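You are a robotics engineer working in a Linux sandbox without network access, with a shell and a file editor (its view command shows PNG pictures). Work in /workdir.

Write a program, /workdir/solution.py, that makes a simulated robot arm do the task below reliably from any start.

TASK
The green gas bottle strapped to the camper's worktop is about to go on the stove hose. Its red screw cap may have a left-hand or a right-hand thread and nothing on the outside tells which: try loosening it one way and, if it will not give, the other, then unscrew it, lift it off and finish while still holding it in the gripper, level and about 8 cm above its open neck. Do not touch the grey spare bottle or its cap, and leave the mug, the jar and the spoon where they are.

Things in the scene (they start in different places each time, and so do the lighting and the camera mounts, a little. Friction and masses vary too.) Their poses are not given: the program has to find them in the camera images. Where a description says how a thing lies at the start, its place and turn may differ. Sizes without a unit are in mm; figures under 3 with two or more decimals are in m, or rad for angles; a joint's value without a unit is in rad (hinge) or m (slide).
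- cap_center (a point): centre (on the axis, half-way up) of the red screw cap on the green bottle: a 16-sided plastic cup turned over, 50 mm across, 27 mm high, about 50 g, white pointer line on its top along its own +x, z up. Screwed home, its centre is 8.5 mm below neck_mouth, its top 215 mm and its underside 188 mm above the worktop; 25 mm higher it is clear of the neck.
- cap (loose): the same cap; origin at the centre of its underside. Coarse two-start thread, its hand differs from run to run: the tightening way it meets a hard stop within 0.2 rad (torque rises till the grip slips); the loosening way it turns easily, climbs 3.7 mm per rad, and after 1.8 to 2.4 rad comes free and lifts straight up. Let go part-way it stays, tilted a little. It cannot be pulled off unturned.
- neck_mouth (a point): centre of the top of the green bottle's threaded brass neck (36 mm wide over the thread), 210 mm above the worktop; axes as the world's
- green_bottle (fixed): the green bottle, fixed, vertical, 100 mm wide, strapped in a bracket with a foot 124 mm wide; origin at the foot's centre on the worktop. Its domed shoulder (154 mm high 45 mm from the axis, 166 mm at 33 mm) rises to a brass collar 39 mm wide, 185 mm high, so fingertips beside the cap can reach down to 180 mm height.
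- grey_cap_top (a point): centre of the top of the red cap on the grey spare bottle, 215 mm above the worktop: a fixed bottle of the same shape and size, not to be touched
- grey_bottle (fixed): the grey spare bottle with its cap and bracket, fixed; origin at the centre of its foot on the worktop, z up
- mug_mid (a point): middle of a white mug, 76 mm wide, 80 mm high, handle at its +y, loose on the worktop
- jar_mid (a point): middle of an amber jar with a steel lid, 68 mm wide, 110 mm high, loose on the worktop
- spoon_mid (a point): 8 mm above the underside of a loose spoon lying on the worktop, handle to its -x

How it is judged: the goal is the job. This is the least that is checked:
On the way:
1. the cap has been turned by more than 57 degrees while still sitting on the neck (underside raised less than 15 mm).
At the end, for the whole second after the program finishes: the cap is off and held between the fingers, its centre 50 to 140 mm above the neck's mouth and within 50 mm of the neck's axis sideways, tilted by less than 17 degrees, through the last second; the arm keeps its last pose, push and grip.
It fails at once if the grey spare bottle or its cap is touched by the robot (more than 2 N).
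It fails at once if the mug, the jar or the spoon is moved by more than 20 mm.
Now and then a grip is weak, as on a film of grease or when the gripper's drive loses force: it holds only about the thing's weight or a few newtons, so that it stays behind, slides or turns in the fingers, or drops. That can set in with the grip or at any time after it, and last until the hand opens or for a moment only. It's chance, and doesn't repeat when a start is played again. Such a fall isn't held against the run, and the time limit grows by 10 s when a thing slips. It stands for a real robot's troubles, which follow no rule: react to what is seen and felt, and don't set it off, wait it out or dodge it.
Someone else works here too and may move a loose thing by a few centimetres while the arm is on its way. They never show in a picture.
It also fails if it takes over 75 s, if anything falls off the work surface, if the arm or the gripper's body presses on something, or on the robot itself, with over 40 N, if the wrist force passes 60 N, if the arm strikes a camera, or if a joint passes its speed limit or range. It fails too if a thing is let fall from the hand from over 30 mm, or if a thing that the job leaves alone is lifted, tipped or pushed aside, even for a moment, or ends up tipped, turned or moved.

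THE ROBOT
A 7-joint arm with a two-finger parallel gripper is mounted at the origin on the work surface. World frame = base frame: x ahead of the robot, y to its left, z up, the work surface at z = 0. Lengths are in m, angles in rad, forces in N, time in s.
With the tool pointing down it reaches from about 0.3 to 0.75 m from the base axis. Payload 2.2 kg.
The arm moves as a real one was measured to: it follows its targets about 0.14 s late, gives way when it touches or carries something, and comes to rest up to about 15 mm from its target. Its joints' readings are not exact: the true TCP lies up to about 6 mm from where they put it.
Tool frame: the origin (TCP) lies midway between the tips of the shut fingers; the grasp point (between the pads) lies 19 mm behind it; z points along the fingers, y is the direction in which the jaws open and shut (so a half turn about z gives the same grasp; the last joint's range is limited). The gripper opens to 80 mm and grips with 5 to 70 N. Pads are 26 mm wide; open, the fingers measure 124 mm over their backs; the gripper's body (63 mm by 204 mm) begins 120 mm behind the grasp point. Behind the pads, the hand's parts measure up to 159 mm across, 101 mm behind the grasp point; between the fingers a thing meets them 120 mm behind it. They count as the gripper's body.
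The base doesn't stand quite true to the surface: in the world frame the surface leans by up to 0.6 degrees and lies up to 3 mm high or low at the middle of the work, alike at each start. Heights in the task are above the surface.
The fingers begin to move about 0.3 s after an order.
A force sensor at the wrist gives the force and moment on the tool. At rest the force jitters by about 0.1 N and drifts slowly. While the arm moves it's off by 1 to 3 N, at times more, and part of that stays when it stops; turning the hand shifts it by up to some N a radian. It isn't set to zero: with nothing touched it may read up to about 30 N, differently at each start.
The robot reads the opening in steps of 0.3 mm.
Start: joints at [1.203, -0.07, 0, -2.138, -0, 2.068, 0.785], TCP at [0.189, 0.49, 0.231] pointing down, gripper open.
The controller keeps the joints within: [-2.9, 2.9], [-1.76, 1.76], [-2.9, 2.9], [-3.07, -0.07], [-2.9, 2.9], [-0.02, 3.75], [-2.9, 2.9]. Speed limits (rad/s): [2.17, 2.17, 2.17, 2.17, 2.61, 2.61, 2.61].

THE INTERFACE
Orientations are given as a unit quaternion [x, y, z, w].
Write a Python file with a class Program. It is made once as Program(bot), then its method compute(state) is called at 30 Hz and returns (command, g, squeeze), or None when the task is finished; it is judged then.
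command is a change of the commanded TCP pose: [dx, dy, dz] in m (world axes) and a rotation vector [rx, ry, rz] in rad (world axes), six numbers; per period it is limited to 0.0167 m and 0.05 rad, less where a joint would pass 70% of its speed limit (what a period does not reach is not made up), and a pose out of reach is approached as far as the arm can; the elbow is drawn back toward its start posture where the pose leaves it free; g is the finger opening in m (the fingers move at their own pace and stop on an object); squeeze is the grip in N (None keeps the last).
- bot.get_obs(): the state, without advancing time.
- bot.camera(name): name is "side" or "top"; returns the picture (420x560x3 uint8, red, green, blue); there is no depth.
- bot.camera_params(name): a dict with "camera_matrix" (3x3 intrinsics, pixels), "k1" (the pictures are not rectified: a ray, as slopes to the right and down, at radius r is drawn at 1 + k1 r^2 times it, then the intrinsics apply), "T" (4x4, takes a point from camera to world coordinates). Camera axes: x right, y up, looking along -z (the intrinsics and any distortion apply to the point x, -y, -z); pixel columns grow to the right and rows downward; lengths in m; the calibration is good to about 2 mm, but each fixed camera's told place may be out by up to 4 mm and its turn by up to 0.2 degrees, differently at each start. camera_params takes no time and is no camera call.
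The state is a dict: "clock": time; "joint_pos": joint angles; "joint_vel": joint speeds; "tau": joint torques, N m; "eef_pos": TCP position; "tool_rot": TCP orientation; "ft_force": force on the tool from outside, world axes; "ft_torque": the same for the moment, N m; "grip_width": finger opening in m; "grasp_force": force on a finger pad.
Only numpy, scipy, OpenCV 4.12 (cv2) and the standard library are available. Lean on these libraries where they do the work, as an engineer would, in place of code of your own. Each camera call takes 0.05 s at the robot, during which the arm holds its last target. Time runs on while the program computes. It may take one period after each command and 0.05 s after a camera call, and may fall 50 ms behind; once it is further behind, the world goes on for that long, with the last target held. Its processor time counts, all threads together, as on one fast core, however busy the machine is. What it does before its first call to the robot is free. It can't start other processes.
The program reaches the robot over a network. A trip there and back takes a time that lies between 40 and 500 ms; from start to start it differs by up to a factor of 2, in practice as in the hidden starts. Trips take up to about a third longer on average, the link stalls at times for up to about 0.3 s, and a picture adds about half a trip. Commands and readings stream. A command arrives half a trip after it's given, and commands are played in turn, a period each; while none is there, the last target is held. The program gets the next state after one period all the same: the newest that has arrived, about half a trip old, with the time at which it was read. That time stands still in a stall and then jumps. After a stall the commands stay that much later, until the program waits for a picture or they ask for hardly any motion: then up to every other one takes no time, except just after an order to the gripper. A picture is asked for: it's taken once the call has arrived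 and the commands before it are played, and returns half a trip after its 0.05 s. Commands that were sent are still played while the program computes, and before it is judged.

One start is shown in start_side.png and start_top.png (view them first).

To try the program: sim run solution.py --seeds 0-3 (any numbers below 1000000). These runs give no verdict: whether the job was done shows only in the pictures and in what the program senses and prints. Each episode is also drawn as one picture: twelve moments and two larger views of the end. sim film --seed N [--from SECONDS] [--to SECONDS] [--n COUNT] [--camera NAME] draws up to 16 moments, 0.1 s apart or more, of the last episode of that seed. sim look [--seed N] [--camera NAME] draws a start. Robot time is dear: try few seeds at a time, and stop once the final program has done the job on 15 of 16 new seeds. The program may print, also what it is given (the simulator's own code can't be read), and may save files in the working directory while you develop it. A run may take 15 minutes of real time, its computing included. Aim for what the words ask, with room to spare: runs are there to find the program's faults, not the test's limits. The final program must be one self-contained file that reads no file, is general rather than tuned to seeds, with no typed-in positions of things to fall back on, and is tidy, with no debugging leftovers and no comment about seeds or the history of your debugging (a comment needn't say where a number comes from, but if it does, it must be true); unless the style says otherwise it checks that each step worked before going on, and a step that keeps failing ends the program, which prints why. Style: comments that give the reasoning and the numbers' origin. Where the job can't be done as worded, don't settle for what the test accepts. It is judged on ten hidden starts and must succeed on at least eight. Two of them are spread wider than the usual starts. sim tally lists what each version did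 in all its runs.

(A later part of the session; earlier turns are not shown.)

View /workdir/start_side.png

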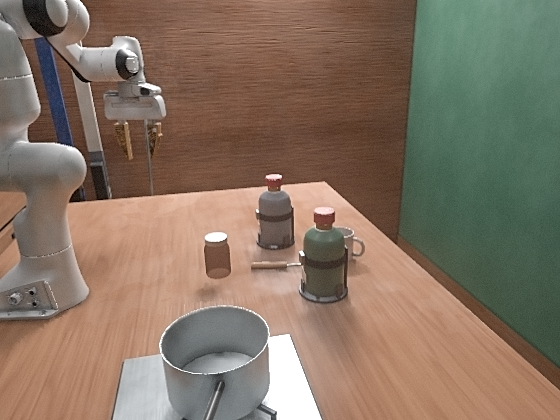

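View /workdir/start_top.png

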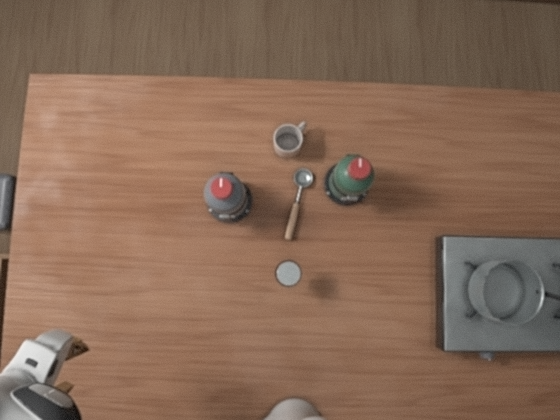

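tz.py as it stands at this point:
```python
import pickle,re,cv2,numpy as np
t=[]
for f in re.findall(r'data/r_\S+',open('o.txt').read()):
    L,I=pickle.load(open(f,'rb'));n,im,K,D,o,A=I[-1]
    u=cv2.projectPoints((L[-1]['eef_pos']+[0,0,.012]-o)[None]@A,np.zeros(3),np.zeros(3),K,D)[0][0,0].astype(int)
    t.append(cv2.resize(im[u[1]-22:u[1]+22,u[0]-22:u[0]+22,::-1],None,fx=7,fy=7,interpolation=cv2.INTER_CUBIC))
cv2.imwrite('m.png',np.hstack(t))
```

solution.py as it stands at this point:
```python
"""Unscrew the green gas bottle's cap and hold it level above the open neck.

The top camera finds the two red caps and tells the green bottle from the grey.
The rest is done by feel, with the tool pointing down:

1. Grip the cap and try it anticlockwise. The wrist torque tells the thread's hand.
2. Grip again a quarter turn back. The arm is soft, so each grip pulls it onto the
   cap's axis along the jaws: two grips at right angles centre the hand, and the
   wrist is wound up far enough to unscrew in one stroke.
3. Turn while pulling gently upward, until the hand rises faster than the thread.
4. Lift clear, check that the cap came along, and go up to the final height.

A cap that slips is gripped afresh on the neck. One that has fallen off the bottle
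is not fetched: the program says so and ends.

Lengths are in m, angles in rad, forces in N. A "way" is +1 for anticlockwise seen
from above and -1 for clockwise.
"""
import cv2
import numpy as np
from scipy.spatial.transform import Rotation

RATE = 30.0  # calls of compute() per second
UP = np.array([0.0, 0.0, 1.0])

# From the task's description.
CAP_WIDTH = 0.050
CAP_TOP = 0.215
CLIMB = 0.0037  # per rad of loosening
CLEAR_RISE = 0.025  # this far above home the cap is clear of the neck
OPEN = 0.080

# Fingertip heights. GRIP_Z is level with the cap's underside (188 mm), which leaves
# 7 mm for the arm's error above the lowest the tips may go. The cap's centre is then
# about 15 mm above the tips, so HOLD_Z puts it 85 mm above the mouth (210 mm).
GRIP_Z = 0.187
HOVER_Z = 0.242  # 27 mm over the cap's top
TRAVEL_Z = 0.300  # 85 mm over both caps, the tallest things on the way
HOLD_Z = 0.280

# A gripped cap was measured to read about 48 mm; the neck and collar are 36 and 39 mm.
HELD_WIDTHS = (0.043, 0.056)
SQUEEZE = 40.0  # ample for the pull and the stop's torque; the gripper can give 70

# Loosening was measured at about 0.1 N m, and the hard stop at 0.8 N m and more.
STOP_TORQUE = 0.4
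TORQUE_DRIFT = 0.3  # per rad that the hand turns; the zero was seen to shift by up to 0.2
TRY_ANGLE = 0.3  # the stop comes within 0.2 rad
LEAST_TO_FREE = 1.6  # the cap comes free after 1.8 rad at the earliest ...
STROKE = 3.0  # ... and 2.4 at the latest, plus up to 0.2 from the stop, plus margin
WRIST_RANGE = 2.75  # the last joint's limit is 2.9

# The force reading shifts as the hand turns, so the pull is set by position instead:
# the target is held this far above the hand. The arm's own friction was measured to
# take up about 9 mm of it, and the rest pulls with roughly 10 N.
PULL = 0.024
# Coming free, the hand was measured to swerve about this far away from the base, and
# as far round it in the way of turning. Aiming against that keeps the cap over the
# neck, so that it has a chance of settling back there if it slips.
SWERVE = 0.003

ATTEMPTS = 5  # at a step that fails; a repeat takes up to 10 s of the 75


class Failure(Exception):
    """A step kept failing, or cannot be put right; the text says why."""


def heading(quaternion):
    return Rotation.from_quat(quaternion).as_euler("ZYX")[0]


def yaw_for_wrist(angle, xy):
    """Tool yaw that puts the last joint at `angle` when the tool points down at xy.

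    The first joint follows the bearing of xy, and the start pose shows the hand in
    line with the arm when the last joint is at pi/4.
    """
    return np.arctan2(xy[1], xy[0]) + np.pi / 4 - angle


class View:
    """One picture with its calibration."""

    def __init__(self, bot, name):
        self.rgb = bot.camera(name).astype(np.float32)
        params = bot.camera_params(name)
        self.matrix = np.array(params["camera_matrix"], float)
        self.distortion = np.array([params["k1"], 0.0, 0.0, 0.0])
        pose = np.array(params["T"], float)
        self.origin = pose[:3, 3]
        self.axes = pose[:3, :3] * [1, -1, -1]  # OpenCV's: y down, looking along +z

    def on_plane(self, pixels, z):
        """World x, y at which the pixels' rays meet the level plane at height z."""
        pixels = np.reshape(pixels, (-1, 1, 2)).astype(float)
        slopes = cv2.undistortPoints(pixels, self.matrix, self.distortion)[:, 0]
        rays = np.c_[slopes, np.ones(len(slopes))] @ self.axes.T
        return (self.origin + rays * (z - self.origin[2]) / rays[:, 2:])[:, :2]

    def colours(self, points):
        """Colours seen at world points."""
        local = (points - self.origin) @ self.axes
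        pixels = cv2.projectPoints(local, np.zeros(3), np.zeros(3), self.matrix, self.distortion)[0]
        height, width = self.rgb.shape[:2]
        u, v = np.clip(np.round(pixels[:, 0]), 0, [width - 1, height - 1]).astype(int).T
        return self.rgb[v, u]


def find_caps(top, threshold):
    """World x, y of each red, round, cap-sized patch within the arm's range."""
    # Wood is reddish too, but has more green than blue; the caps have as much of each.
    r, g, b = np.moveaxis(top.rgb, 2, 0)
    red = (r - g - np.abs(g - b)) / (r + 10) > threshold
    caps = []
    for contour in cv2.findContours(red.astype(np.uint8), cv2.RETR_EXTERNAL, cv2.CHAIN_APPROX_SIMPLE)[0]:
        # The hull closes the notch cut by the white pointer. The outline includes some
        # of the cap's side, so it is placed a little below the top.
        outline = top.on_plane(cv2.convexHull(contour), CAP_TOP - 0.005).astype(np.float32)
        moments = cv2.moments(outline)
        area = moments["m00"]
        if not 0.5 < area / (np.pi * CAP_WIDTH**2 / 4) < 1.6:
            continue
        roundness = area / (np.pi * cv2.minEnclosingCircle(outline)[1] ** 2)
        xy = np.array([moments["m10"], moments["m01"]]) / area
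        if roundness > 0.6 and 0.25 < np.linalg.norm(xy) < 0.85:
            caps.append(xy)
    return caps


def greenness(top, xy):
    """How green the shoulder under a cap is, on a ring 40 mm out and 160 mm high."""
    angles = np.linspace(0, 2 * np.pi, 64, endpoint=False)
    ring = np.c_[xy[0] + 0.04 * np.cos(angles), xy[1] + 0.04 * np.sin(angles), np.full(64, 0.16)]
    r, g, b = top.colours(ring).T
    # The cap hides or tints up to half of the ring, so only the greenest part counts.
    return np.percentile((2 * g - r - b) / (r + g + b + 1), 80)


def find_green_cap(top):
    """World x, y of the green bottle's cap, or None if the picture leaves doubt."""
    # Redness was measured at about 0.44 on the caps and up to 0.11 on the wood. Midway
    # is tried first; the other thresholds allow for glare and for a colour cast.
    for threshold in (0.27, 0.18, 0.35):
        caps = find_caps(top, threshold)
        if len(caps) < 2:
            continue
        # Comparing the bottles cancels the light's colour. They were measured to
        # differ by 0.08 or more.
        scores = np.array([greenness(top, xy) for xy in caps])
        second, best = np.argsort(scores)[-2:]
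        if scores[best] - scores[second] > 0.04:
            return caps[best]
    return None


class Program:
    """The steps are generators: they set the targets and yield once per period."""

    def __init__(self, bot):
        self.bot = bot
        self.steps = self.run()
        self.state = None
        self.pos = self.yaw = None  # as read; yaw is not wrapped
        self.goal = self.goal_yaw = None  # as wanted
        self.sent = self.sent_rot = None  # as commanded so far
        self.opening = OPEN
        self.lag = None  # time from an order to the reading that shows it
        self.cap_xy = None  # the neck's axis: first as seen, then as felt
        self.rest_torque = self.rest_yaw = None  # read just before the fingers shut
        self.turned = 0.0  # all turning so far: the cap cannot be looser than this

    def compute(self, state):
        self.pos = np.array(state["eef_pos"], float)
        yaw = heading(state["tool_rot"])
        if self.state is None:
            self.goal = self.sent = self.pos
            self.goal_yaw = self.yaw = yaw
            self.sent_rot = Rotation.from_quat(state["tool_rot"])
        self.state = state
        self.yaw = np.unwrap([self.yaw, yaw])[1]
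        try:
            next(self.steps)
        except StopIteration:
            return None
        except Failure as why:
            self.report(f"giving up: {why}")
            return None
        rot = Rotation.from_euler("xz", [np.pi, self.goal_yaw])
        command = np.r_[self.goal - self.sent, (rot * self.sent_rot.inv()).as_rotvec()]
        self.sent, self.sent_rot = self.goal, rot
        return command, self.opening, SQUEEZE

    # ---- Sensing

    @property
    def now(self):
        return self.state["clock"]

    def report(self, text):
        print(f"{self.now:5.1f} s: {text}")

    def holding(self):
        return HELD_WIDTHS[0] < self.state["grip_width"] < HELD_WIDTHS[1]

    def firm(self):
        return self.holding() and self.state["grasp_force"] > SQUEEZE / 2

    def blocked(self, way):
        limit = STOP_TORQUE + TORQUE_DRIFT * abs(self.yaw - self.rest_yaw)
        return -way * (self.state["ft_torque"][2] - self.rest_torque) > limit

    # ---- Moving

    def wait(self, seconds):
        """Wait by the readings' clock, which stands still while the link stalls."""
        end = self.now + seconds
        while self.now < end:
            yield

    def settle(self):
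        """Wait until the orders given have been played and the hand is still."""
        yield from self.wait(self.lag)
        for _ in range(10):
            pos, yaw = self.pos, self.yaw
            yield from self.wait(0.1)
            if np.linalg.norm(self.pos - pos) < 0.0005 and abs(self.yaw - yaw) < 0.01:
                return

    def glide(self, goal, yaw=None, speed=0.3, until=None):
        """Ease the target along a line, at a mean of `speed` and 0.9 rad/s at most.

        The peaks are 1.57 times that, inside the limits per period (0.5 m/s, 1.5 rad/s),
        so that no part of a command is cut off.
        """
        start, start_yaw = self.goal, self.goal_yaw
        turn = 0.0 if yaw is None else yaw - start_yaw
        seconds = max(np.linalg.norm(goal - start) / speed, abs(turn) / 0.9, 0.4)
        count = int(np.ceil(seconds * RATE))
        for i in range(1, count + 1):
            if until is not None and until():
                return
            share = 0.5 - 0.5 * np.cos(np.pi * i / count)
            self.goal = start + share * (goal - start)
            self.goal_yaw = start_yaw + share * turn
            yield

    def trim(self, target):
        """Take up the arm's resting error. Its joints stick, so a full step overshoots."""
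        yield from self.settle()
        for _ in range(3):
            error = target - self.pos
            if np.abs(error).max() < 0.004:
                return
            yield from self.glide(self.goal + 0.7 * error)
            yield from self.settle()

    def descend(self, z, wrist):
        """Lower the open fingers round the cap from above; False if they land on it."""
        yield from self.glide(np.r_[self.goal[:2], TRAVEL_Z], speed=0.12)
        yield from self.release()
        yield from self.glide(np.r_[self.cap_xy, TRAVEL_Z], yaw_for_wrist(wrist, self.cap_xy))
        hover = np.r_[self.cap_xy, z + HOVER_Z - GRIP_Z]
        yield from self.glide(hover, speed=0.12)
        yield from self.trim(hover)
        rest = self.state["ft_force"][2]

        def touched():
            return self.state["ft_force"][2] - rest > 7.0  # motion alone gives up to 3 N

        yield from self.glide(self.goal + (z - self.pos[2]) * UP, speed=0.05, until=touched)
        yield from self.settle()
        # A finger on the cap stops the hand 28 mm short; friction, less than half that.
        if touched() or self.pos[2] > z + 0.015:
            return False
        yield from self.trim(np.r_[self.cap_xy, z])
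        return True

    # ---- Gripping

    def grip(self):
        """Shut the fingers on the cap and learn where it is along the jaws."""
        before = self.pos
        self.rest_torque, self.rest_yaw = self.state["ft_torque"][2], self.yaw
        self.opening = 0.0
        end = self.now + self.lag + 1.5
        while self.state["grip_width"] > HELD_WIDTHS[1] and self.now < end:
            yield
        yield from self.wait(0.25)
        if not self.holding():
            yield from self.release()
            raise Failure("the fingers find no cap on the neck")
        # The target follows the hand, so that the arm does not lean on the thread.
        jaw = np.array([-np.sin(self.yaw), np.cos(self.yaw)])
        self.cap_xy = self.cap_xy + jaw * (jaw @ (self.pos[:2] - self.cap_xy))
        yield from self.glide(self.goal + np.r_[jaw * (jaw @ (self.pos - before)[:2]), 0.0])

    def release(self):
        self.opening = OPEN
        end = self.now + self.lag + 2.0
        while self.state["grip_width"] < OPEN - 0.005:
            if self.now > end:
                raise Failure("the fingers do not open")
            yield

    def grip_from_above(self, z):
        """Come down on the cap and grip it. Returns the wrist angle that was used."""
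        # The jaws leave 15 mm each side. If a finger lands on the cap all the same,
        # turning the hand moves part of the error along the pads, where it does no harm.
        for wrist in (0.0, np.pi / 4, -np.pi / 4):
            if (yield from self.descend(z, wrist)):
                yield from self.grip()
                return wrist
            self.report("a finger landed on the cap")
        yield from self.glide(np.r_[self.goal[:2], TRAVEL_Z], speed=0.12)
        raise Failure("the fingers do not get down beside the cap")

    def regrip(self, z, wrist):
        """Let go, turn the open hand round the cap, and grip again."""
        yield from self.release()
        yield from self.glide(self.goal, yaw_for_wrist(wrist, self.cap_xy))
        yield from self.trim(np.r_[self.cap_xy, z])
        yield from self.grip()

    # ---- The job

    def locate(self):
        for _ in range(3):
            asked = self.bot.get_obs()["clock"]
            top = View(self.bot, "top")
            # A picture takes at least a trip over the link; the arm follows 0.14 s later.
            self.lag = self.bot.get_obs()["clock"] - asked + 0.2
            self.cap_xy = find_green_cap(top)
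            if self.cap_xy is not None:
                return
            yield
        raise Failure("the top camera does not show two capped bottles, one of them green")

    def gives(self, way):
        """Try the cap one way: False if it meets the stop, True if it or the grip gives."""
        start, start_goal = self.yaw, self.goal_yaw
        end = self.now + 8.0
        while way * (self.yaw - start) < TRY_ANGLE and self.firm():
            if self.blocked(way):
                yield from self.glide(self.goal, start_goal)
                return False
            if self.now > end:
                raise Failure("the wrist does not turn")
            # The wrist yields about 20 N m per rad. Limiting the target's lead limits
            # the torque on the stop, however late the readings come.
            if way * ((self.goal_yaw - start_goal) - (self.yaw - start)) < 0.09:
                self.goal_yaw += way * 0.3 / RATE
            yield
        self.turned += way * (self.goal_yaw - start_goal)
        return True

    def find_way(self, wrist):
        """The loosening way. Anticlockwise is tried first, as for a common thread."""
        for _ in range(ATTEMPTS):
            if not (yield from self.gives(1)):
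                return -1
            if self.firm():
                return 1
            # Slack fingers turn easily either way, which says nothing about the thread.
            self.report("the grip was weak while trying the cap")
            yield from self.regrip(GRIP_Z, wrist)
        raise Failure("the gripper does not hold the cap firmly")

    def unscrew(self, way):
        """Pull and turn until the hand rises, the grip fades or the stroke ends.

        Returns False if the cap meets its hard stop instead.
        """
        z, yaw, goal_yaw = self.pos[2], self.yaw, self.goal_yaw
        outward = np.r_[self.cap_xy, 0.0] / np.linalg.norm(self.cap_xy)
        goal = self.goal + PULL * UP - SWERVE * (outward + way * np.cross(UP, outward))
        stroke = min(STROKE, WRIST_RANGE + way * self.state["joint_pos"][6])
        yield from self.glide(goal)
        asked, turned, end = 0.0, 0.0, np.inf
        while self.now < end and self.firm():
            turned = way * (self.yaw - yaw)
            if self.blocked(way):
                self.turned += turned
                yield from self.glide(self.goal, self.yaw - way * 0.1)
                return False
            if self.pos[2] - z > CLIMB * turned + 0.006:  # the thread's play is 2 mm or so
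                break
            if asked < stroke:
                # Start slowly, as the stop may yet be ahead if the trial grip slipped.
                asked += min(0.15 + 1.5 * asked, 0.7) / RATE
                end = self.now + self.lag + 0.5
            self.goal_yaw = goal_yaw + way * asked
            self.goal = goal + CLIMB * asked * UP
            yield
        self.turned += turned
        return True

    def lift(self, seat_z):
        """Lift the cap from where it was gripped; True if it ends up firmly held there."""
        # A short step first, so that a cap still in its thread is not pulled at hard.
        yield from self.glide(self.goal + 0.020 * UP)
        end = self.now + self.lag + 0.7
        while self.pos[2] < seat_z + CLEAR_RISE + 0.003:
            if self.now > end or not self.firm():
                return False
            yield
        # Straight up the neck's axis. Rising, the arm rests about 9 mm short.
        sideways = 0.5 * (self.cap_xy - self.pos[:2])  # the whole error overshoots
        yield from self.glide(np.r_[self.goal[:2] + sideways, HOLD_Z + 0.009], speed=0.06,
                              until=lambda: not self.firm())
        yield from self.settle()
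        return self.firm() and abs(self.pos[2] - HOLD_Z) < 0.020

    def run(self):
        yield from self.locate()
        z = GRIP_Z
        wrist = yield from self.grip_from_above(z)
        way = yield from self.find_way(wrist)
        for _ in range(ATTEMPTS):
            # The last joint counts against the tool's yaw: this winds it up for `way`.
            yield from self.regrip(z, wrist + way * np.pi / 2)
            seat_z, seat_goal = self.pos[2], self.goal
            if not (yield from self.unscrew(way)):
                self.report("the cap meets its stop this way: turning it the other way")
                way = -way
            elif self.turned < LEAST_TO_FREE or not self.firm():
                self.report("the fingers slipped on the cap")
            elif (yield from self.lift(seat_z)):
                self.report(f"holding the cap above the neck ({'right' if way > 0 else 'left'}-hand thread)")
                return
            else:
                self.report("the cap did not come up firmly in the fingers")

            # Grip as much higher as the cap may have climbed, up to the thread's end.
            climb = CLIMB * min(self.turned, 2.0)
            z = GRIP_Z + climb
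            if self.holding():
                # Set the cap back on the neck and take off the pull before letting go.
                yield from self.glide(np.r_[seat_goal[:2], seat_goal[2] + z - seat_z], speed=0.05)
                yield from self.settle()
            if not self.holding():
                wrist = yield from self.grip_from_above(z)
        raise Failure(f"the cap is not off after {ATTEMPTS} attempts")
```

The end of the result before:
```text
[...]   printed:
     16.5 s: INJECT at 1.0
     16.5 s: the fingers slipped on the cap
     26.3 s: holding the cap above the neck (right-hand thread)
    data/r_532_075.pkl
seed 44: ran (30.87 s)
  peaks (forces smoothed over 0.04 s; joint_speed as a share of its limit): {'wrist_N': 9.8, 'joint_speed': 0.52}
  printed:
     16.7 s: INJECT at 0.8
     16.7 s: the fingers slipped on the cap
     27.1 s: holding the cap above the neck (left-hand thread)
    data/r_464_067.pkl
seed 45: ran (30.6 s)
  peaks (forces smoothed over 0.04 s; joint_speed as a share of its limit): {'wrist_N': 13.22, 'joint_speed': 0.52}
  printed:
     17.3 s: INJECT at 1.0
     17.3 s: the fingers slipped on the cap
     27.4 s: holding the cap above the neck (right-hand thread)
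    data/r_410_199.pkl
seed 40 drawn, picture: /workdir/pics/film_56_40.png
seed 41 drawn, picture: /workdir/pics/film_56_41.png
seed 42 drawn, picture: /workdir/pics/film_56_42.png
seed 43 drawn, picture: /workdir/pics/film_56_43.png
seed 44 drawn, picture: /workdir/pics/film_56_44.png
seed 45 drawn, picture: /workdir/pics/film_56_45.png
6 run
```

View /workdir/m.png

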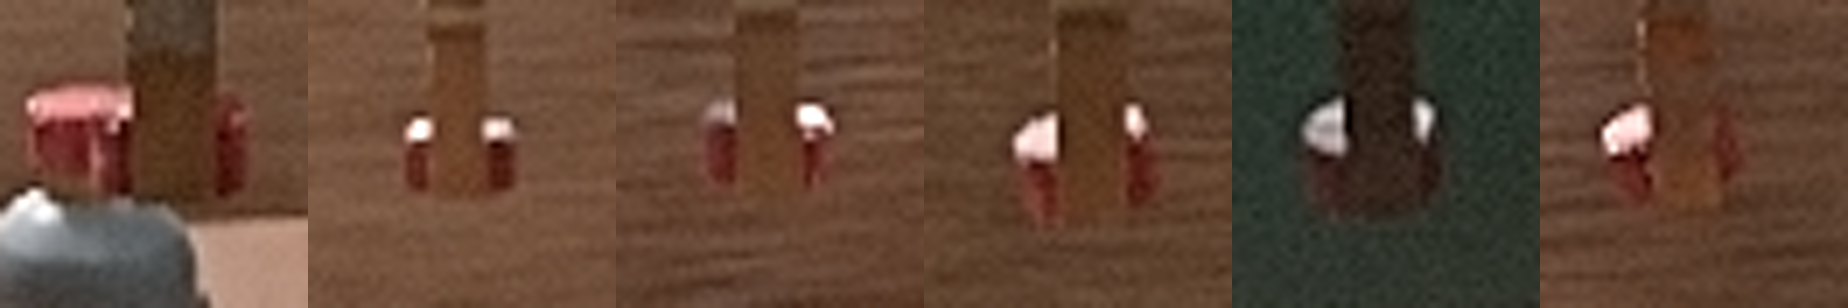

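```bash
cd /workdir; cat > lug.py <<'E'
import pickle,re,cv2,sys,numpy as np,solution as S
for f in re.findall(r'data/r_\S+',open('o.txt').read())+sys.argv[1:]:
    L,I=pickle.load(open(f,'rb'));n,im,K,D,o,A=I[0]
    v=S.View.__new__(S.View);v.rgb=im.astype(np.float32);v.matrix,v.distortion,v.origin,v.axes=K,D,o,A
    xy=S.find_green_cap(v);a=np.linspace(-np.pi,np.pi,180)
    sc=sum(v.colours(np.c_[xy[0]+r*np.cos(a),xy[1]+r*np.sin(a),a*0+.215])[:,1] for r in np.arange(.008,.02,.001))
    p=a[np.argmax(cv2.GaussianBlur(sc,(1,9),0))]
    y=np.unwrap([S.heading(l['tool_rot']) for l in L]);g=np.array([l['grasp_force'] for l in L])>20
    on=np.where(np.diff(g.astype(int))==1)[0]+1;off=np.where(np.diff(g.astype(int))==-1)[0]
    net=sum(y[j]-y[i] for i,j in zip(on,off))
    print(f,'pointer0 %.2f net %.2f  jaw-pointer deg %.0f'%(p,net,np.degrees((y[on[-1]]+np.pi/2-p-net)%np.pi)))
E
python3 lug.py data/r_484_224.pkl
```

```text
data/r_485_087.pkl pointer0 0.05 net -0.97  jaw-pointer deg 87
data/r_624_328.pkl pointer0 0.09 net -1.32  jaw-pointer deg 143
data/r_588_170.pkl pointer0 0.16 net -1.03  jaw-pointer deg 110
data/r_532_075.pkl pointer0 0.05 net 1.62  jaw-pointer deg 138
data/r_464_067.pkl pointer0 0.12 net -1.02  jaw-pointer deg 104
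data/r_410_199.pkl pointer0 0.16 net 1.71  jaw-pointer deg 145
data/r_484_224.pkl pointer0 -0.02 net -1.62  jaw-pointer deg 113
```

```bash
cd /workdir; python3 - <<'E'
s=open('solution.py').read()
def rep(a,b):
    global s
    assert s.count(a)==1,a
    s=s.replace(a,b)
rep('''WRIST_RANGE = 2.75  # the last joint's limit is 2.9
''','''WRIST_RANGE = 2.75  # the last joint's limit is 2.9
# Let go within 1.3 rad of home, the cap was seen to sit level to about 5 degrees, but
# from 1.6 rad on it tilts by up to 15. The hand turns 0.3 rad more than has been read.
SITS_LEVEL = 1.0
''')
rep('''    def lift(self, seat_z):
''','''    def screw_back(self, way):
        """Turn a loose cap back down its thread to about 0.6 rad from home, to level it."""
        looseness = min(self.turned, 2.4) + 0.3
        angle = min(looseness - 0.6, WRIST_RANGE - way * self.state["joint_pos"][6])
        # A light push, a few mm beyond the thread's own fall, lets the thread catch.
        yield from self.glide(self.goal - (CLIMB * angle + 0.004) * UP, self.goal_yaw - way * angle,
                              turn_speed=0.5, until=lambda: self.blocked(-way))
        if self.blocked(-way):
            yield from self.glide(self.goal, self.yaw + way * 0.1)
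        yield from self.settle()

    def lift(self, seat_z):
''')
rep('''    def glide(self, goal, yaw=None, speed=0.3, until=None):
        """Ease the target along a line, at a mean of `speed` and 0.9 rad/s at most.

        The peaks are 1.57 times that, inside the limits per period (0.5 m/s, 1.5 rad/s),
        so that no part of a command is cut off.
''','''    def glide(self, goal, yaw=None, speed=0.3, turn_speed=0.9, until=None):
        """Ease the target along a line, at no more than the mean speeds given.

        The peaks are 1.57 times those, inside the limits per period (0.5 m/s, 1.5 rad/s),
        so that no part of a command is cut off.
''')
rep("abs(turn) / 0.9","abs(turn) / turn_speed")
rep('''            if not self.holding():
                wrist = yield from self.grip_from_above(z)
''','''            may_tilt = self.turned > SITS_LEVEL
            if not self.holding():
                wrist = yield from self.grip_from_above(z)
            elif may_tilt:
                yield from self.regrip(z, wrist)
            if may_tilt:
                # The pads level a cap only one way: it would stay tilted about the jaws' axis.
                yield from self.screw_back(way)
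                z = GRIP_Z + CLIMB * SITS_LEVEL
''')
rep("a repeat takes up to 10 s of the 75","more repeats would not fit into the 75 s")
rep("A cap that slips is gripped afresh on the neck. One that has fallen off the bottle\nis not fetched: the program says so and ends.","A cap that slips is gripped afresh on the neck, and screwed back a little if it may\nhave tilted. One that has fallen off the bottle is not fetched: the program says so\nand ends.")
open('solution.py','w').write(s)
E
sed -i 's/s.at=0.5+0.8\*/s.at=1.0+0.5*/' inj2.txt
cat solution.py wrap.txt inj2.txt > dev_t.py; sim run dev_t.py --seeds 42-45 | tee o.txt
(cat solution.py wrap.txt; echo "MODE='back'"; cat inj.txt; sed 's/_Q/_R/g; s/s.armed=True/s.armed=False/' inj2.txt) > dev_b.py; sim run dev_b.py --seeds 46-47 | tee -a o.txt; python3 tz.py
```

View /workdir/m.png

```text
seed 42: ran (41.44 s)
  peaks (forces smoothed over 0.04 s; joint_speed as a share of its limit): {'wrist_N': 14.5, 'joint_speed': 0.52}
  printed:
     19.1 s: INJECT at 1.2
     19.1 s: the fingers slipped on the cap
     38.1 s: holding the cap above the neck (left-hand thread)
    data/r_589_170.pkl
seed 43: ran (40.16 s)
  peaks (forces smoothed over 0.04 s; joint_speed as a share of its limit): {'wrist_N': 14.43, 'joint_speed': 0.53}
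  printed:
     16.9 s: INJECT at 1.3
     16.9 s: the fingers slipped on the cap
     36.2 s: holding the cap above the neck (right-hand thread)
    data/r_532_075.pkl
seed 44: ran (46.83 s)
  peaks (forces smoothed over 0.04 s; joint_speed as a share of its limit): {'wrist_N': 14.29, 'joint_speed': 0.52}
  printed:
      8.2 s: the grip was weak while trying the cap
     18.0 s: the fingers slipped on the cap
     25.5 s: INJECT at 1.1
     25.5 s: the fingers slipped on the cap
     43.9 s: holding the cap above the neck (left-hand thread)
    data/r_464_066.pkl
seed 45: ran (42.45 s)
  peaks (forces smoothed over 0.04 s; joint_speed as a share of its limit): {'wrist_N': 17.7, 'joint_speed': 0.52}
  printed:
     17.8 s: INJECT at 1.3
     17.8 s: the fingers slipped on the cap
     38.1 s: holding the cap above the neck (right-hand thread)
    data/r_410_202.pkl
seed 42 drawn, picture: /workdir/pics/film_60_42.png
seed 43 drawn, picture: /workdir/pics/film_60_43.png
seed 44 drawn, picture: /workdir/pics/film_60_44.png
seed 45 drawn, picture: /workdir/pics/film_60_45.png
4 run
seed 46: ran (45.14 s)
  peaks (forces smoothed over 0.04 s; joint_speed as a share of its limit): {'wrist_N': 16.97, 'joint_speed': 0.53}
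  printed:
     19.6 s: the cap did not come up firmly in the fingers
     41.9 s: holding the cap above the neck (left-hand thread)
    data/r_478_118.pkl
seed 47: ran (44.81 s)
  peaks (forces smoothed over 0.04 s; joint_speed as a share of its limit): {'wrist_N': 16.31, 'joint_speed': 0.53}
  printed:
     20.9 s: the cap did not come up firmly in the fingers
     42.1 s: holding the cap above the neck (left-hand thread)
    data/r_451_177.pkl
seed 46 drawn, picture: /workdir/pics/film_62_46.png
seed 47 drawn, picture: /workdir/pics/film_62_47.png
2 run
```

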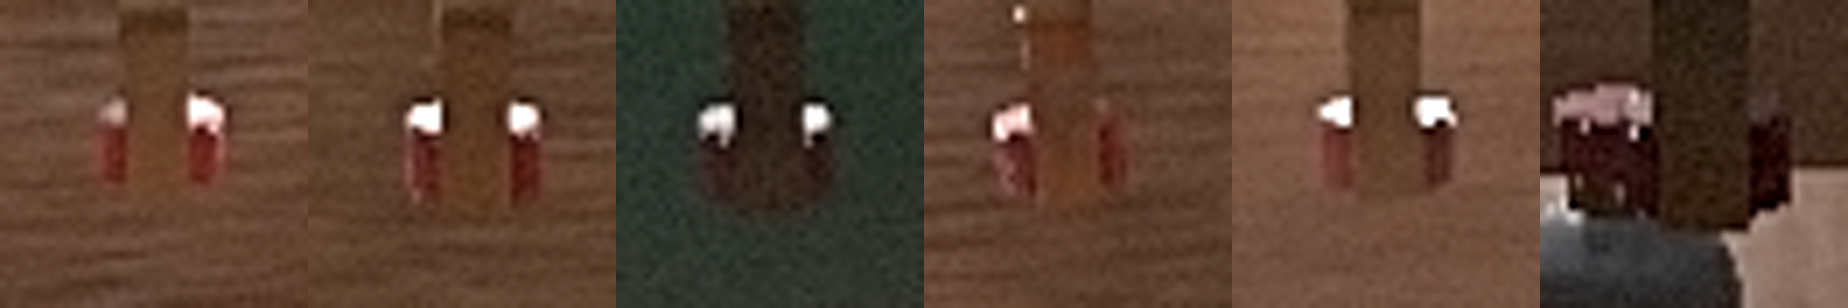

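```bash
cd /workdir; sed -n '1,70p;285,460p' solution.py; sim run solution.py --seeds 1000-1007
```

```text
"""Unscrew the green gas bottle's cap and hold it level above the open neck.

The top camera finds the two red caps and tells the green bottle from the grey.
The rest is done by feel, with the tool pointing down:

1. Grip the cap and try it anticlockwise. The wrist torque tells the thread's hand.
2. Grip again a quarter turn back. The arm is soft, so each grip pulls it onto the
   cap's axis along the jaws: two grips at right angles centre the hand, and the
   wrist is wound up far enough to unscrew in one stroke.
3. Turn while pulling gently upward, until the hand rises faster than the thread.
4. Lift clear, check that the cap came along, and go up to the final height.

A cap that slips is gripped afresh on the neck, and screwed back a little if it may
have tilted. One that has fallen off the bottle is not fetched: the program says so
and ends.

Lengths are in m, angles in rad, forces in N. A "way" is +1 for anticlockwise seen
from above and -1 for clockwise.
"""
import cv2
import numpy as np
from scipy.spatial.transform import Rotation

RATE = 30.0  # calls of compute() per second
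UP = np.array([0.0, 0.0, 1.0])

# From the task's description.
CAP_WIDTH = 0.050
CAP_TOP = 0.215
CLIMB = 0.0037  # per rad of loosening
CLEAR_RISE = 0.025  # this far above home the cap is clear of the neck
OPEN = 0.080

# Fingertip heights. GRIP_Z is level with the cap's underside (188 mm), which leaves
# 7 mm for the arm's error above the lowest the tips may go. The cap's centre is then
# about 15 mm above the tips, so HOLD_Z puts it 85 mm above the mouth (210 mm).
GRIP_Z = 0.187
HOVER_Z = 0.242  # 27 mm over the cap's top
TRAVEL_Z = 0.300  # 85 mm over both caps, the tallest things on the way
HOLD_Z = 0.280

# A gripped cap was measured to read about 48 mm; the neck and collar are 36 and 39 mm.
HELD_WIDTHS = (0.043, 0.056)
SQUEEZE = 40.0  # ample for the pull and the stop's torque; the gripper can give 70

# Loosening was measured at about 0.1 N m, and the hard stop at 0.8 N m and more.
STOP_TORQUE = 0.4
TORQUE_DRIFT = 0.3  # per rad that the hand turns; the zero was seen to shift by up to 0.2
TRY_ANGLE = 0.3  # the stop comes within 0.2 rad
LEAST_TO_FREE = 1.6  # the cap comes free after 1.8 rad at the earliest ...
STROKE = 3.0  # ... and 2.4 at the latest, plus up to 0.2 from the stop, plus margin
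WRIST_RANGE = 2.75  # the last joint's limit is 2.9
# Let go within 1.3 rad of home, the cap was seen to sit level to about 5 degrees, but
# from 1.6 rad on it tilts by up to 15. The hand turns 0.3 rad more than has been read.
SITS_LEVEL = 1.0

# The force reading shifts as the hand turns, so the pull is set by position instead:
# the target is held this far above the hand. The arm's own friction was measured to
# take up about 9 mm of it, and the rest pulls with roughly 10 N.
PULL = 0.024
# Coming free, the hand was measured to swerve about this far away from the base, and
# as far round it in the way of turning. Aiming against that keeps the cap over the
# neck, so that it has a chance of settling back there if it slips.
SWERVE = 0.003

ATTEMPTS = 5  # at a step that fails; more repeats would not fit into the 75 s


class Failure(Exception):
    """A step kept failing, or cannot be put right; the text says why."""
    def grip(self):
        """Shut the fingers on the cap and learn where it is along the jaws."""
        before = self.pos
        self.rest_torque, self.rest_yaw = self.state["ft_torque"][2], self.yaw
        self.opening = 0.0
        end = self.now + self.lag + 1.5
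        while self.state["grip_width"] > HELD_WIDTHS[1] and self.now < end:
            yield
        yield from self.wait(0.25)
        if not self.holding():
            yield from self.release()
            raise Failure("the fingers find no cap on the neck")
        # The target follows the hand, so that the arm does not lean on the thread.
        jaw = np.array([-np.sin(self.yaw), np.cos(self.yaw)])
        self.cap_xy = self.cap_xy + jaw * (jaw @ (self.pos[:2] - self.cap_xy))
        yield from self.glide(self.goal + np.r_[jaw * (jaw @ (self.pos - before)[:2]), 0.0])

    def release(self):
        self.opening = OPEN
        end = self.now + self.lag + 2.0
        while self.state["grip_width"] < OPEN - 0.005:
            if self.now > end:
                raise Failure("the fingers do not open")
            yield

    def grip_from_above(self, z):
        """Come down on the cap and grip it. Returns the wrist angle that was used."""
        # The jaws leave 15 mm each side. If a finger lands on the cap all the same,
        # turning the hand moves part of the error along the pads, where it does no harm.
        for wrist in (0.0, np.pi / 4, -np.pi / 4):
            if (yield from self.descend(z, wrist)):
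                yield from self.grip()
                return wrist
            self.report("a finger landed on the cap")
        yield from self.glide(np.r_[self.goal[:2], TRAVEL_Z], speed=0.12)
        raise Failure("the fingers do not get down beside the cap")

    def regrip(self, z, wrist):
        """Let go, turn the open hand round the cap, and grip again."""
        yield from self.release()
        yield from self.glide(self.goal, yaw_for_wrist(wrist, self.cap_xy))
        yield from self.trim(np.r_[self.cap_xy, z])
        yield from self.grip()

    # ---- The job

    def locate(self):
        for _ in range(3):
            asked = self.bot.get_obs()["clock"]
            top = View(self.bot, "top")
            # A picture takes at least a trip over the link; the arm follows 0.14 s later.
            self.lag = self.bot.get_obs()["clock"] - asked + 0.2
            self.cap_xy = find_green_cap(top)
            if self.cap_xy is not None:
                return
            yield
        raise Failure("the top camera does not show two capped bottles, one of them green")

    def gives(self, way):
        """Try the cap one way: False if it meets the stop, True if it or the grip gives."""
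        start, start_goal = self.yaw, self.goal_yaw
        end = self.now + 8.0
        while way * (self.yaw - start) < TRY_ANGLE and self.firm():
            if self.blocked(way):
                yield from self.glide(self.goal, start_goal)
                return False
            if self.now > end:
                raise Failure("the wrist does not turn")
            # The wrist yields about 20 N m per rad. Limiting the target's lead limits
            # the torque on the stop, however late the readings come.
            if way * ((self.goal_yaw - start_goal) - (self.yaw - start)) < 0.09:
                self.goal_yaw += way * 0.3 / RATE
            yield
        self.turned += way * (self.goal_yaw - start_goal)
        return True

    def find_way(self, wrist):
        """The loosening way. Anticlockwise is tried first, as for a common thread."""
        for _ in range(ATTEMPTS):
            if not (yield from self.gives(1)):
                return -1
            if self.firm():
                return 1
            # Slack fingers turn easily either way, which says nothing about the thread.
            self.report("the grip was weak while trying the cap")
            yield from self.regrip(GRIP_Z, wrist)
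        raise Failure("the gripper does not hold the cap firmly")

    def unscrew(self, way):
        """Pull and turn until the hand rises, the grip fades or the stroke ends.

        Returns False if the cap meets its hard stop instead.
        """
        z, yaw, goal_yaw = self.pos[2], self.yaw, self.goal_yaw
        outward = np.r_[self.cap_xy, 0.0] / np.linalg.norm(self.cap_xy)
        goal = self.goal + PULL * UP - SWERVE * (outward + way * np.cross(UP, outward))
        stroke = min(STROKE, WRIST_RANGE + way * self.state["joint_pos"][6])
        yield from self.glide(goal)
        asked, turned, end = 0.0, 0.0, np.inf
        while self.now < end and self.firm():
            turned = way * (self.yaw - yaw)
            if self.blocked(way):
                self.turned += turned
                yield from self.glide(self.goal, self.yaw - way * 0.1)
                return False
            if self.pos[2] - z > CLIMB * turned + 0.006:  # the thread's play is 2 mm or so
                break
            if asked < stroke:
                # Start slowly, as the stop may yet be ahead if the trial grip slipped.
                asked += min(0.15 + 1.5 * asked, 0.7) / RATE
                end = self.now + self.lag + 0.5
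            self.goal_yaw = goal_yaw + way * asked
            self.goal = goal + CLIMB * asked * UP
            yield
        self.turned += turned
        return True

    def screw_back(self, way):
        """Turn a loose cap back down its thread to about 0.6 rad from home, to level it."""
        looseness = min(self.turned, 2.4) + 0.3
        angle = min(looseness - 0.6, WRIST_RANGE - way * self.state["joint_pos"][6])
        # A light push, a few mm beyond the thread's own fall, lets the thread catch.
        yield from self.glide(self.goal - (CLIMB * angle + 0.004) * UP, self.goal_yaw - way * angle,
                              turn_speed=0.5, until=lambda: self.blocked(-way))
        if self.blocked(-way):
            yield from self.glide(self.goal, self.yaw + way * 0.1)
        yield from self.settle()

    def lift(self, seat_z):
        """Lift the cap from where it was gripped; True if it ends up firmly held there."""
        # A short step first, so that a cap still in its thread is not pulled at hard.
        yield from self.glide(self.goal + 0.020 * UP)
        end = self.now + self.lag + 0.7
        while self.pos[2] < seat_z + CLEAR_RISE + 0.003:
            if self.now > end or not self.firm():
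                return False
            yield
        # Straight up the neck's axis. Rising, the arm rests about 9 mm short.
        sideways = 0.5 * (self.cap_xy - self.pos[:2])  # the whole error overshoots
        yield from self.glide(np.r_[self.goal[:2] + sideways, HOLD_Z + 0.009], speed=0.06,
                              until=lambda: not self.firm())
        yield from self.settle()
        return self.firm() and abs(self.pos[2] - HOLD_Z) < 0.020

    def run(self):
        yield from self.locate()
        z = GRIP_Z
        wrist = yield from self.grip_from_above(z)
        way = yield from self.find_way(wrist)
        for _ in range(ATTEMPTS):
            # The last joint counts against the tool's yaw: this winds it up for `way`.
            yield from self.regrip(z, wrist + way * np.pi / 2)
            seat_z, seat_goal = self.pos[2], self.goal
            if not (yield from self.unscrew(way)):
                self.report("the cap meets its stop this way: turning it the other way")
                way = -way
            elif self.turned < LEAST_TO_FREE or not self.firm():
                self.report("the fingers slipped on the cap")
            elif (yield from self.lift(seat_z)):
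                self.report(f"holding the cap above the neck ({'right' if way > 0 else 'left'}-hand thread)")
                return
            else:
                self.report("the cap did not come up firmly in the fingers")

            # Grip as much higher as the cap may have climbed, up to the thread's end.
            climb = CLIMB * min(self.turned, 2.0)
            z = GRIP_Z + climb
            if self.holding():
                # Set the cap back on the neck and take off the pull before letting go.
                yield from self.glide(np.r_[seat_goal[:2], seat_goal[2] + z - seat_z], speed=0.05)
                yield from self.settle()
            may_tilt = self.turned > SITS_LEVEL
            if not self.holding():
                wrist = yield from self.grip_from_above(z)
            elif may_tilt:
                yield from self.regrip(z, wrist)
seed 1000: ran (27.8 s)
  peaks (forces smoothed over 0.04 s; joint_speed as a share of its limit): {'wrist_N': 11.69, 'joint_speed': 0.53}
  printed:
      9.2 s: the grip was weak while trying the cap
     26.2 s: holding the cap above the neck (right-hand thread)
seed 1001: ran (28.77 s)
  peaks (forces smoothed over 0.04 s; joint_speed as a share of its limit): {'wrist_N': 11.22, 'joint_speed': 0.53}
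  printed:
     16.5 s: the fingers slipped on the cap
     27.2 s: holding the cap above the neck (right-hand thread)
seed 1002: ran (21.57 s)
  peaks (forces smoothed over 0.04 s; joint_speed as a share of its limit): {'wrist_N': 8.52, 'joint_speed': 0.53}
  printed:
     20.1 s: holding the cap above the neck (right-hand thread)
seed 1003: ran (19.82 s)
  peaks (forces smoothed over 0.04 s; joint_speed as a share of its limit): {'wrist_N': 14.85, 'joint_speed': 0.52}
  printed:
     18.4 s: holding the cap above the neck (left-hand thread)
seed 1004: ran (22.46 s)
  peaks (forces smoothed over 0.04 s; joint_speed as a share of its limit): {'wrist_N': 13.81, 'joint_speed': 0.53}
  printed:
     20.9 s: holding the cap above the neck (right-hand thread)
seed 1005: ran (26.08 s)
  peaks (forces smoothed over 0.04 s; joint_speed as a share of its limit): {'wrist_N': 10.29, 'joint_speed': 0.53}
  printed:
     24.5 s: holding the cap above the neck (right-hand thread)
seed 1006: ran (23.13 s)
  peaks (forces smoothed over 0.04 s; joint_speed as a share of its limit): {'wrist_N': 11.69, 'joint_speed': 0.53}
  printed:
     21.6 s: holding the cap above the neck (right-hand thread)
seed 1007: ran (27.74 s)
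  peaks (forces smoothed over 0.04 s; joint_speed as a share of its limit): {'wrist_N': 8.75, 'joint_speed': 0.52}
  printed:
     25.9 s: holding the cap above the neck (left-hand thread)
seed 1000 drawn, picture: /workdir/pics/film_70_1000.png
seed 1001 drawn, picture: /workdir/pics/film_70_1001.png
seed 1002 drawn, picture: /workdir/pics/film_70_1002.png
seed 1003 drawn, picture: /workdir/pics/film_70_1003.png
seed 1004 drawn, picture: /workdir/pics/film_70_1004.png
seed 1005 drawn, picture: /workdir/pics/film_70_1005.png
seed 1006 drawn, picture: /workdir/pics/film_70_1006.png
seed 1007 drawn, picture: /workdir/pics/film_70_1007.png
8 run
```

```bash
cd /workdir; sim run solution.py --seeds 1008-1015; python3 - <<'E'
import cv2,glob,numpy as np
t=[]
for s in range(1000,1016):
    im=cv2.imread(glob.glob(f'pics/film_*_{s}.png')[0])[675:,600:];c=cv2.resize(im[90:340,180:430],None,fx=1.9,fy=1.9,interpolation=cv2.INTER_CUBIC)
    cv2.putText(c,str(s),(5,25),0,.8,(0,255,255),2);t.append(c)
cv2.imwrite('m.png',np.vstack([np.hstack(t[i:i+4]) for i in range(0,16,4)]))
E
sim tally | tail -20
```

View /workdir/m.png

```text
seed 1008: ran (28.22 s)
  peaks (forces smoothed over 0.04 s; joint_speed as a share of its limit): {'wrist_N': 9.05, 'joint_speed': 0.53}
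  printed:
     26.6 s: holding the cap above the neck (right-hand thread)
seed 1009: ran (29.32 s)
  peaks (forces smoothed over 0.04 s; joint_speed as a share of its limit): {'wrist_N': 8.81, 'joint_speed': 0.52}
  printed:
     17.0 s: the fingers slipped on the cap
     27.8 s: holding the cap above the neck (left-hand thread)
seed 1010: ran (21.16 s)
  peaks (forces smoothed over 0.04 s; joint_speed as a share of its limit): {'wrist_N': 11.15, 'joint_speed': 0.53}
  printed:
     19.7 s: holding the cap above the neck (right-hand thread)
seed 1011: ran (25.74 s)
  peaks (forces smoothed over 0.04 s; joint_speed as a share of its limit): {'wrist_N': 7.52, 'joint_speed': 0.52}
  printed:
     24.1 s: holding the cap above the neck (left-hand thread)
seed 1012: ran (20.29 s)
  peaks (forces smoothed over 0.04 s; joint_speed as a share of its limit): {'wrist_N': 9.2, 'joint_speed': 0.53}
  printed:
     18.8 s: holding the cap above the neck (left-hand thread)
seed 1013: ran (22.72 s)
  peaks (forces smoothed over 0.04 s; joint_speed as a share of its limit): {'wrist_N': 13.76, 'joint_speed': 0.52}
  printed:
     21.1 s: holding the cap above the neck (right-hand thread)
seed 1014: ran (32.82 s)
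  peaks (forces smoothed over 0.04 s; joint_speed as a share of its limit): {'wrist_N': 8.76, 'joint_speed': 0.52}
  printed:
     19.6 s: the fingers slipped on the cap
     31.2 s: holding the cap above the neck (left-hand thread)
seed 1015: ran (28.13 s)
  peaks (forces smoothed over 0.04 s; joint_speed as a share of its limit): {'wrist_N': 7.72, 'joint_speed': 0.52}
  printed:
     15.7 s: the fingers slipped on the cap
     26.6 s: holding the cap above the neck (left-hand thread)
seed 1008 drawn, picture: /workdir/pics/film_78_1008.png
seed 1009 drawn, picture: /workdir/pics/film_78_1009.png
seed 1010 drawn, picture: /workdir/pics/film_78_1010.png
seed 1011 drawn, picture: /workdir/pics/film_78_1011.png
seed 1012 drawn, picture: /workdir/pics/film_78_1012.png
seed 1013 drawn, picture: /workdir/pics/film_78_1013.png
seed 1014 drawn, picture: /workdir/pics/film_78_1014.png
seed 1015 drawn, picture: /workdir/pics/film_78_1015.png
8 run
versions 1-5: 26 runs
version 6, dev.py: 6 runs, on seeds 10-15; peak wrist force 13 N, highest fall 0 mm, largest shift of a thing to be left alone 0 mm
version 7, dev_wrong.py: 2 runs, on seeds 20-21; peak wrist force 15 N, highest fall 0 mm, largest shift of a thing to be left alone 0 mm
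version 8, dev_late.py: 2 runs, on seeds 22-23; peak wrist force 15 N, highest fall 0 mm, largest shift of a thing to be left alone 0 mm
version 9, dev_back.py: 2 runs, on seeds 24-25; peak wrist force 14 N, highest fall 1 mm, largest shift of a thing to be left alone 0 mm
version 10, dev_off.py: 2 runs, on seeds 26-27; peak wrist force 18 N, highest fall 0 mm, largest shift of a thing to be left alone 0 mm
version 11, dev_drop.py: 4 runs, on seeds 28-31; peak wrist force 20 N, highest fall 170 mm, largest shift of a thing to be left alone 61 mm
version 12, dev_low.py: 2 runs, on seeds 32-33; peak wrist force 12 N, highest fall 168 mm, largest shift of a thing to be left alone 45 mm
version 13, dev_low.py: 4 runs, on seeds 32-35; peak wrist force 18 N, highest fall 158 mm, largest shift of a thing to be left alone 0 mm
version 14, dev_t.py: 6 runs, on seeds 40-45; peak wrist force 14 N, highest fall 0 mm, largest shift of a thing to be left alone 0 mm
version 15, dev_t.py: 4 runs, on seeds 42-45; peak wrist force 18 N, highest fall 0 mm, largest shift of a thing to be left alone 0 mm
version 16, dev_b.py: 2 runs, on seeds 46-47; peak wrist force 17 N, highest fall 0 mm, largest shift of a thing to be left alone 0 mm
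version 17, solution.py as it stands: 16 runs, on seeds 1000-1015; peak wrist force 15 N, highest fall 0 mm, largest shift of a thing to be left alone 0 mm
```

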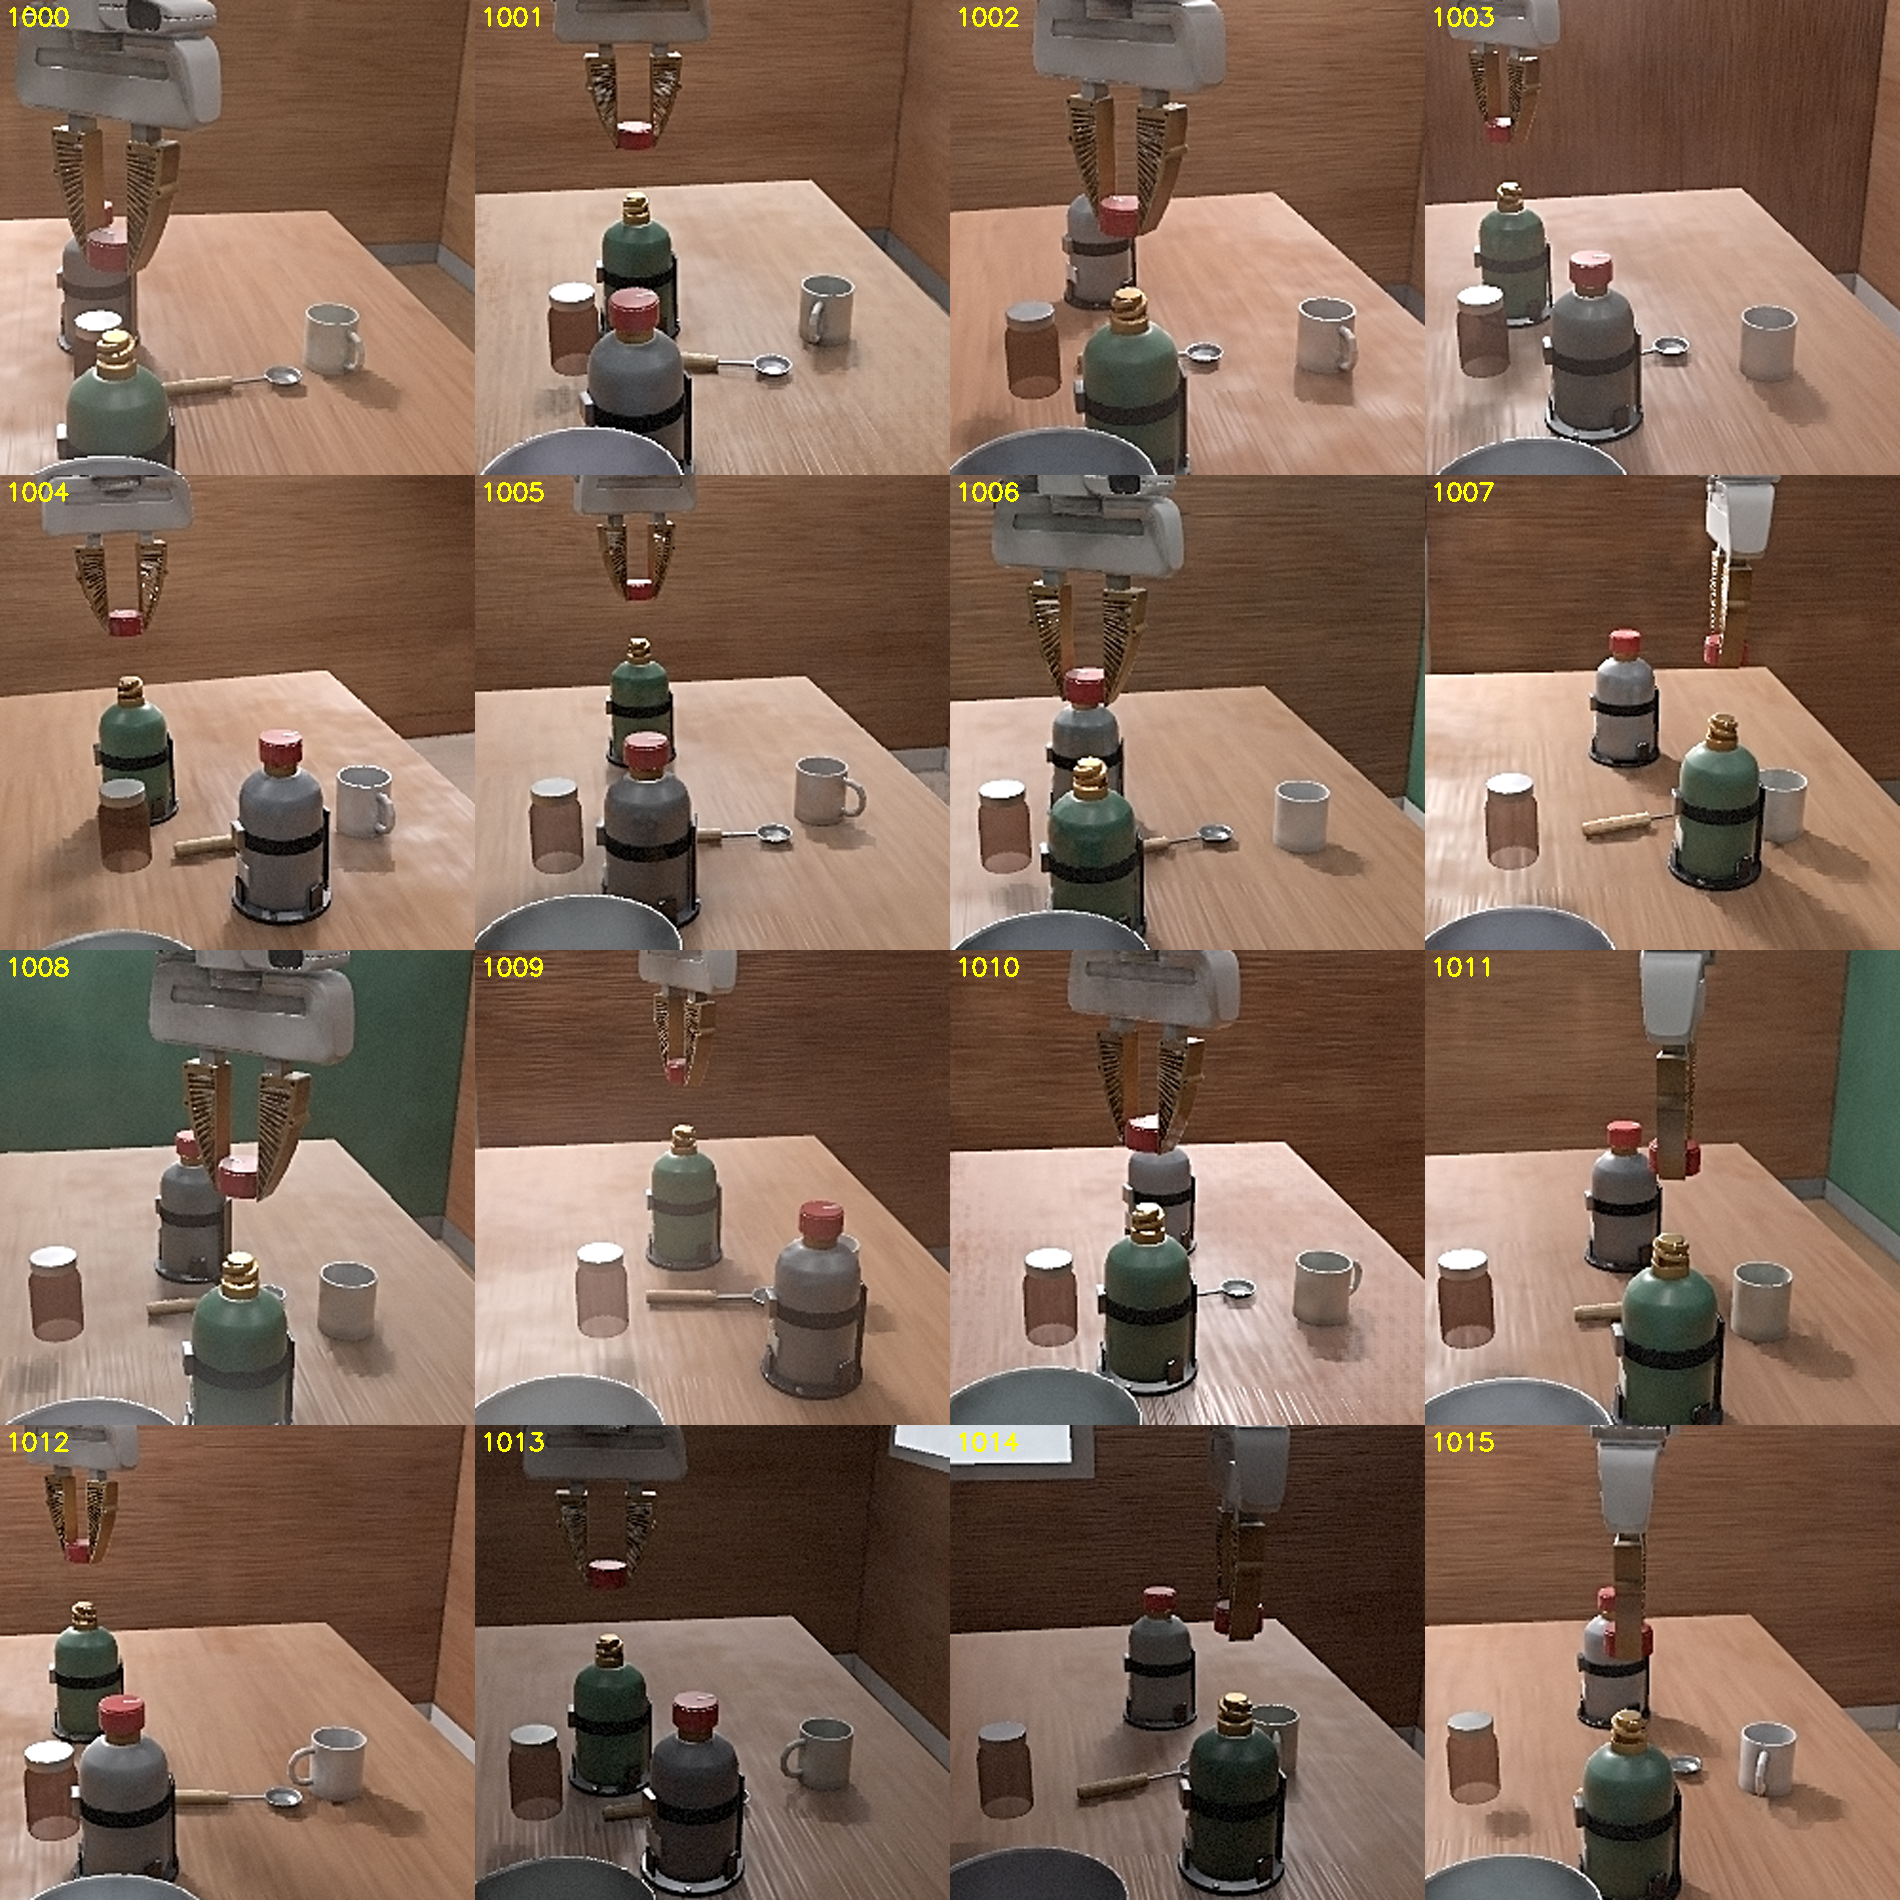

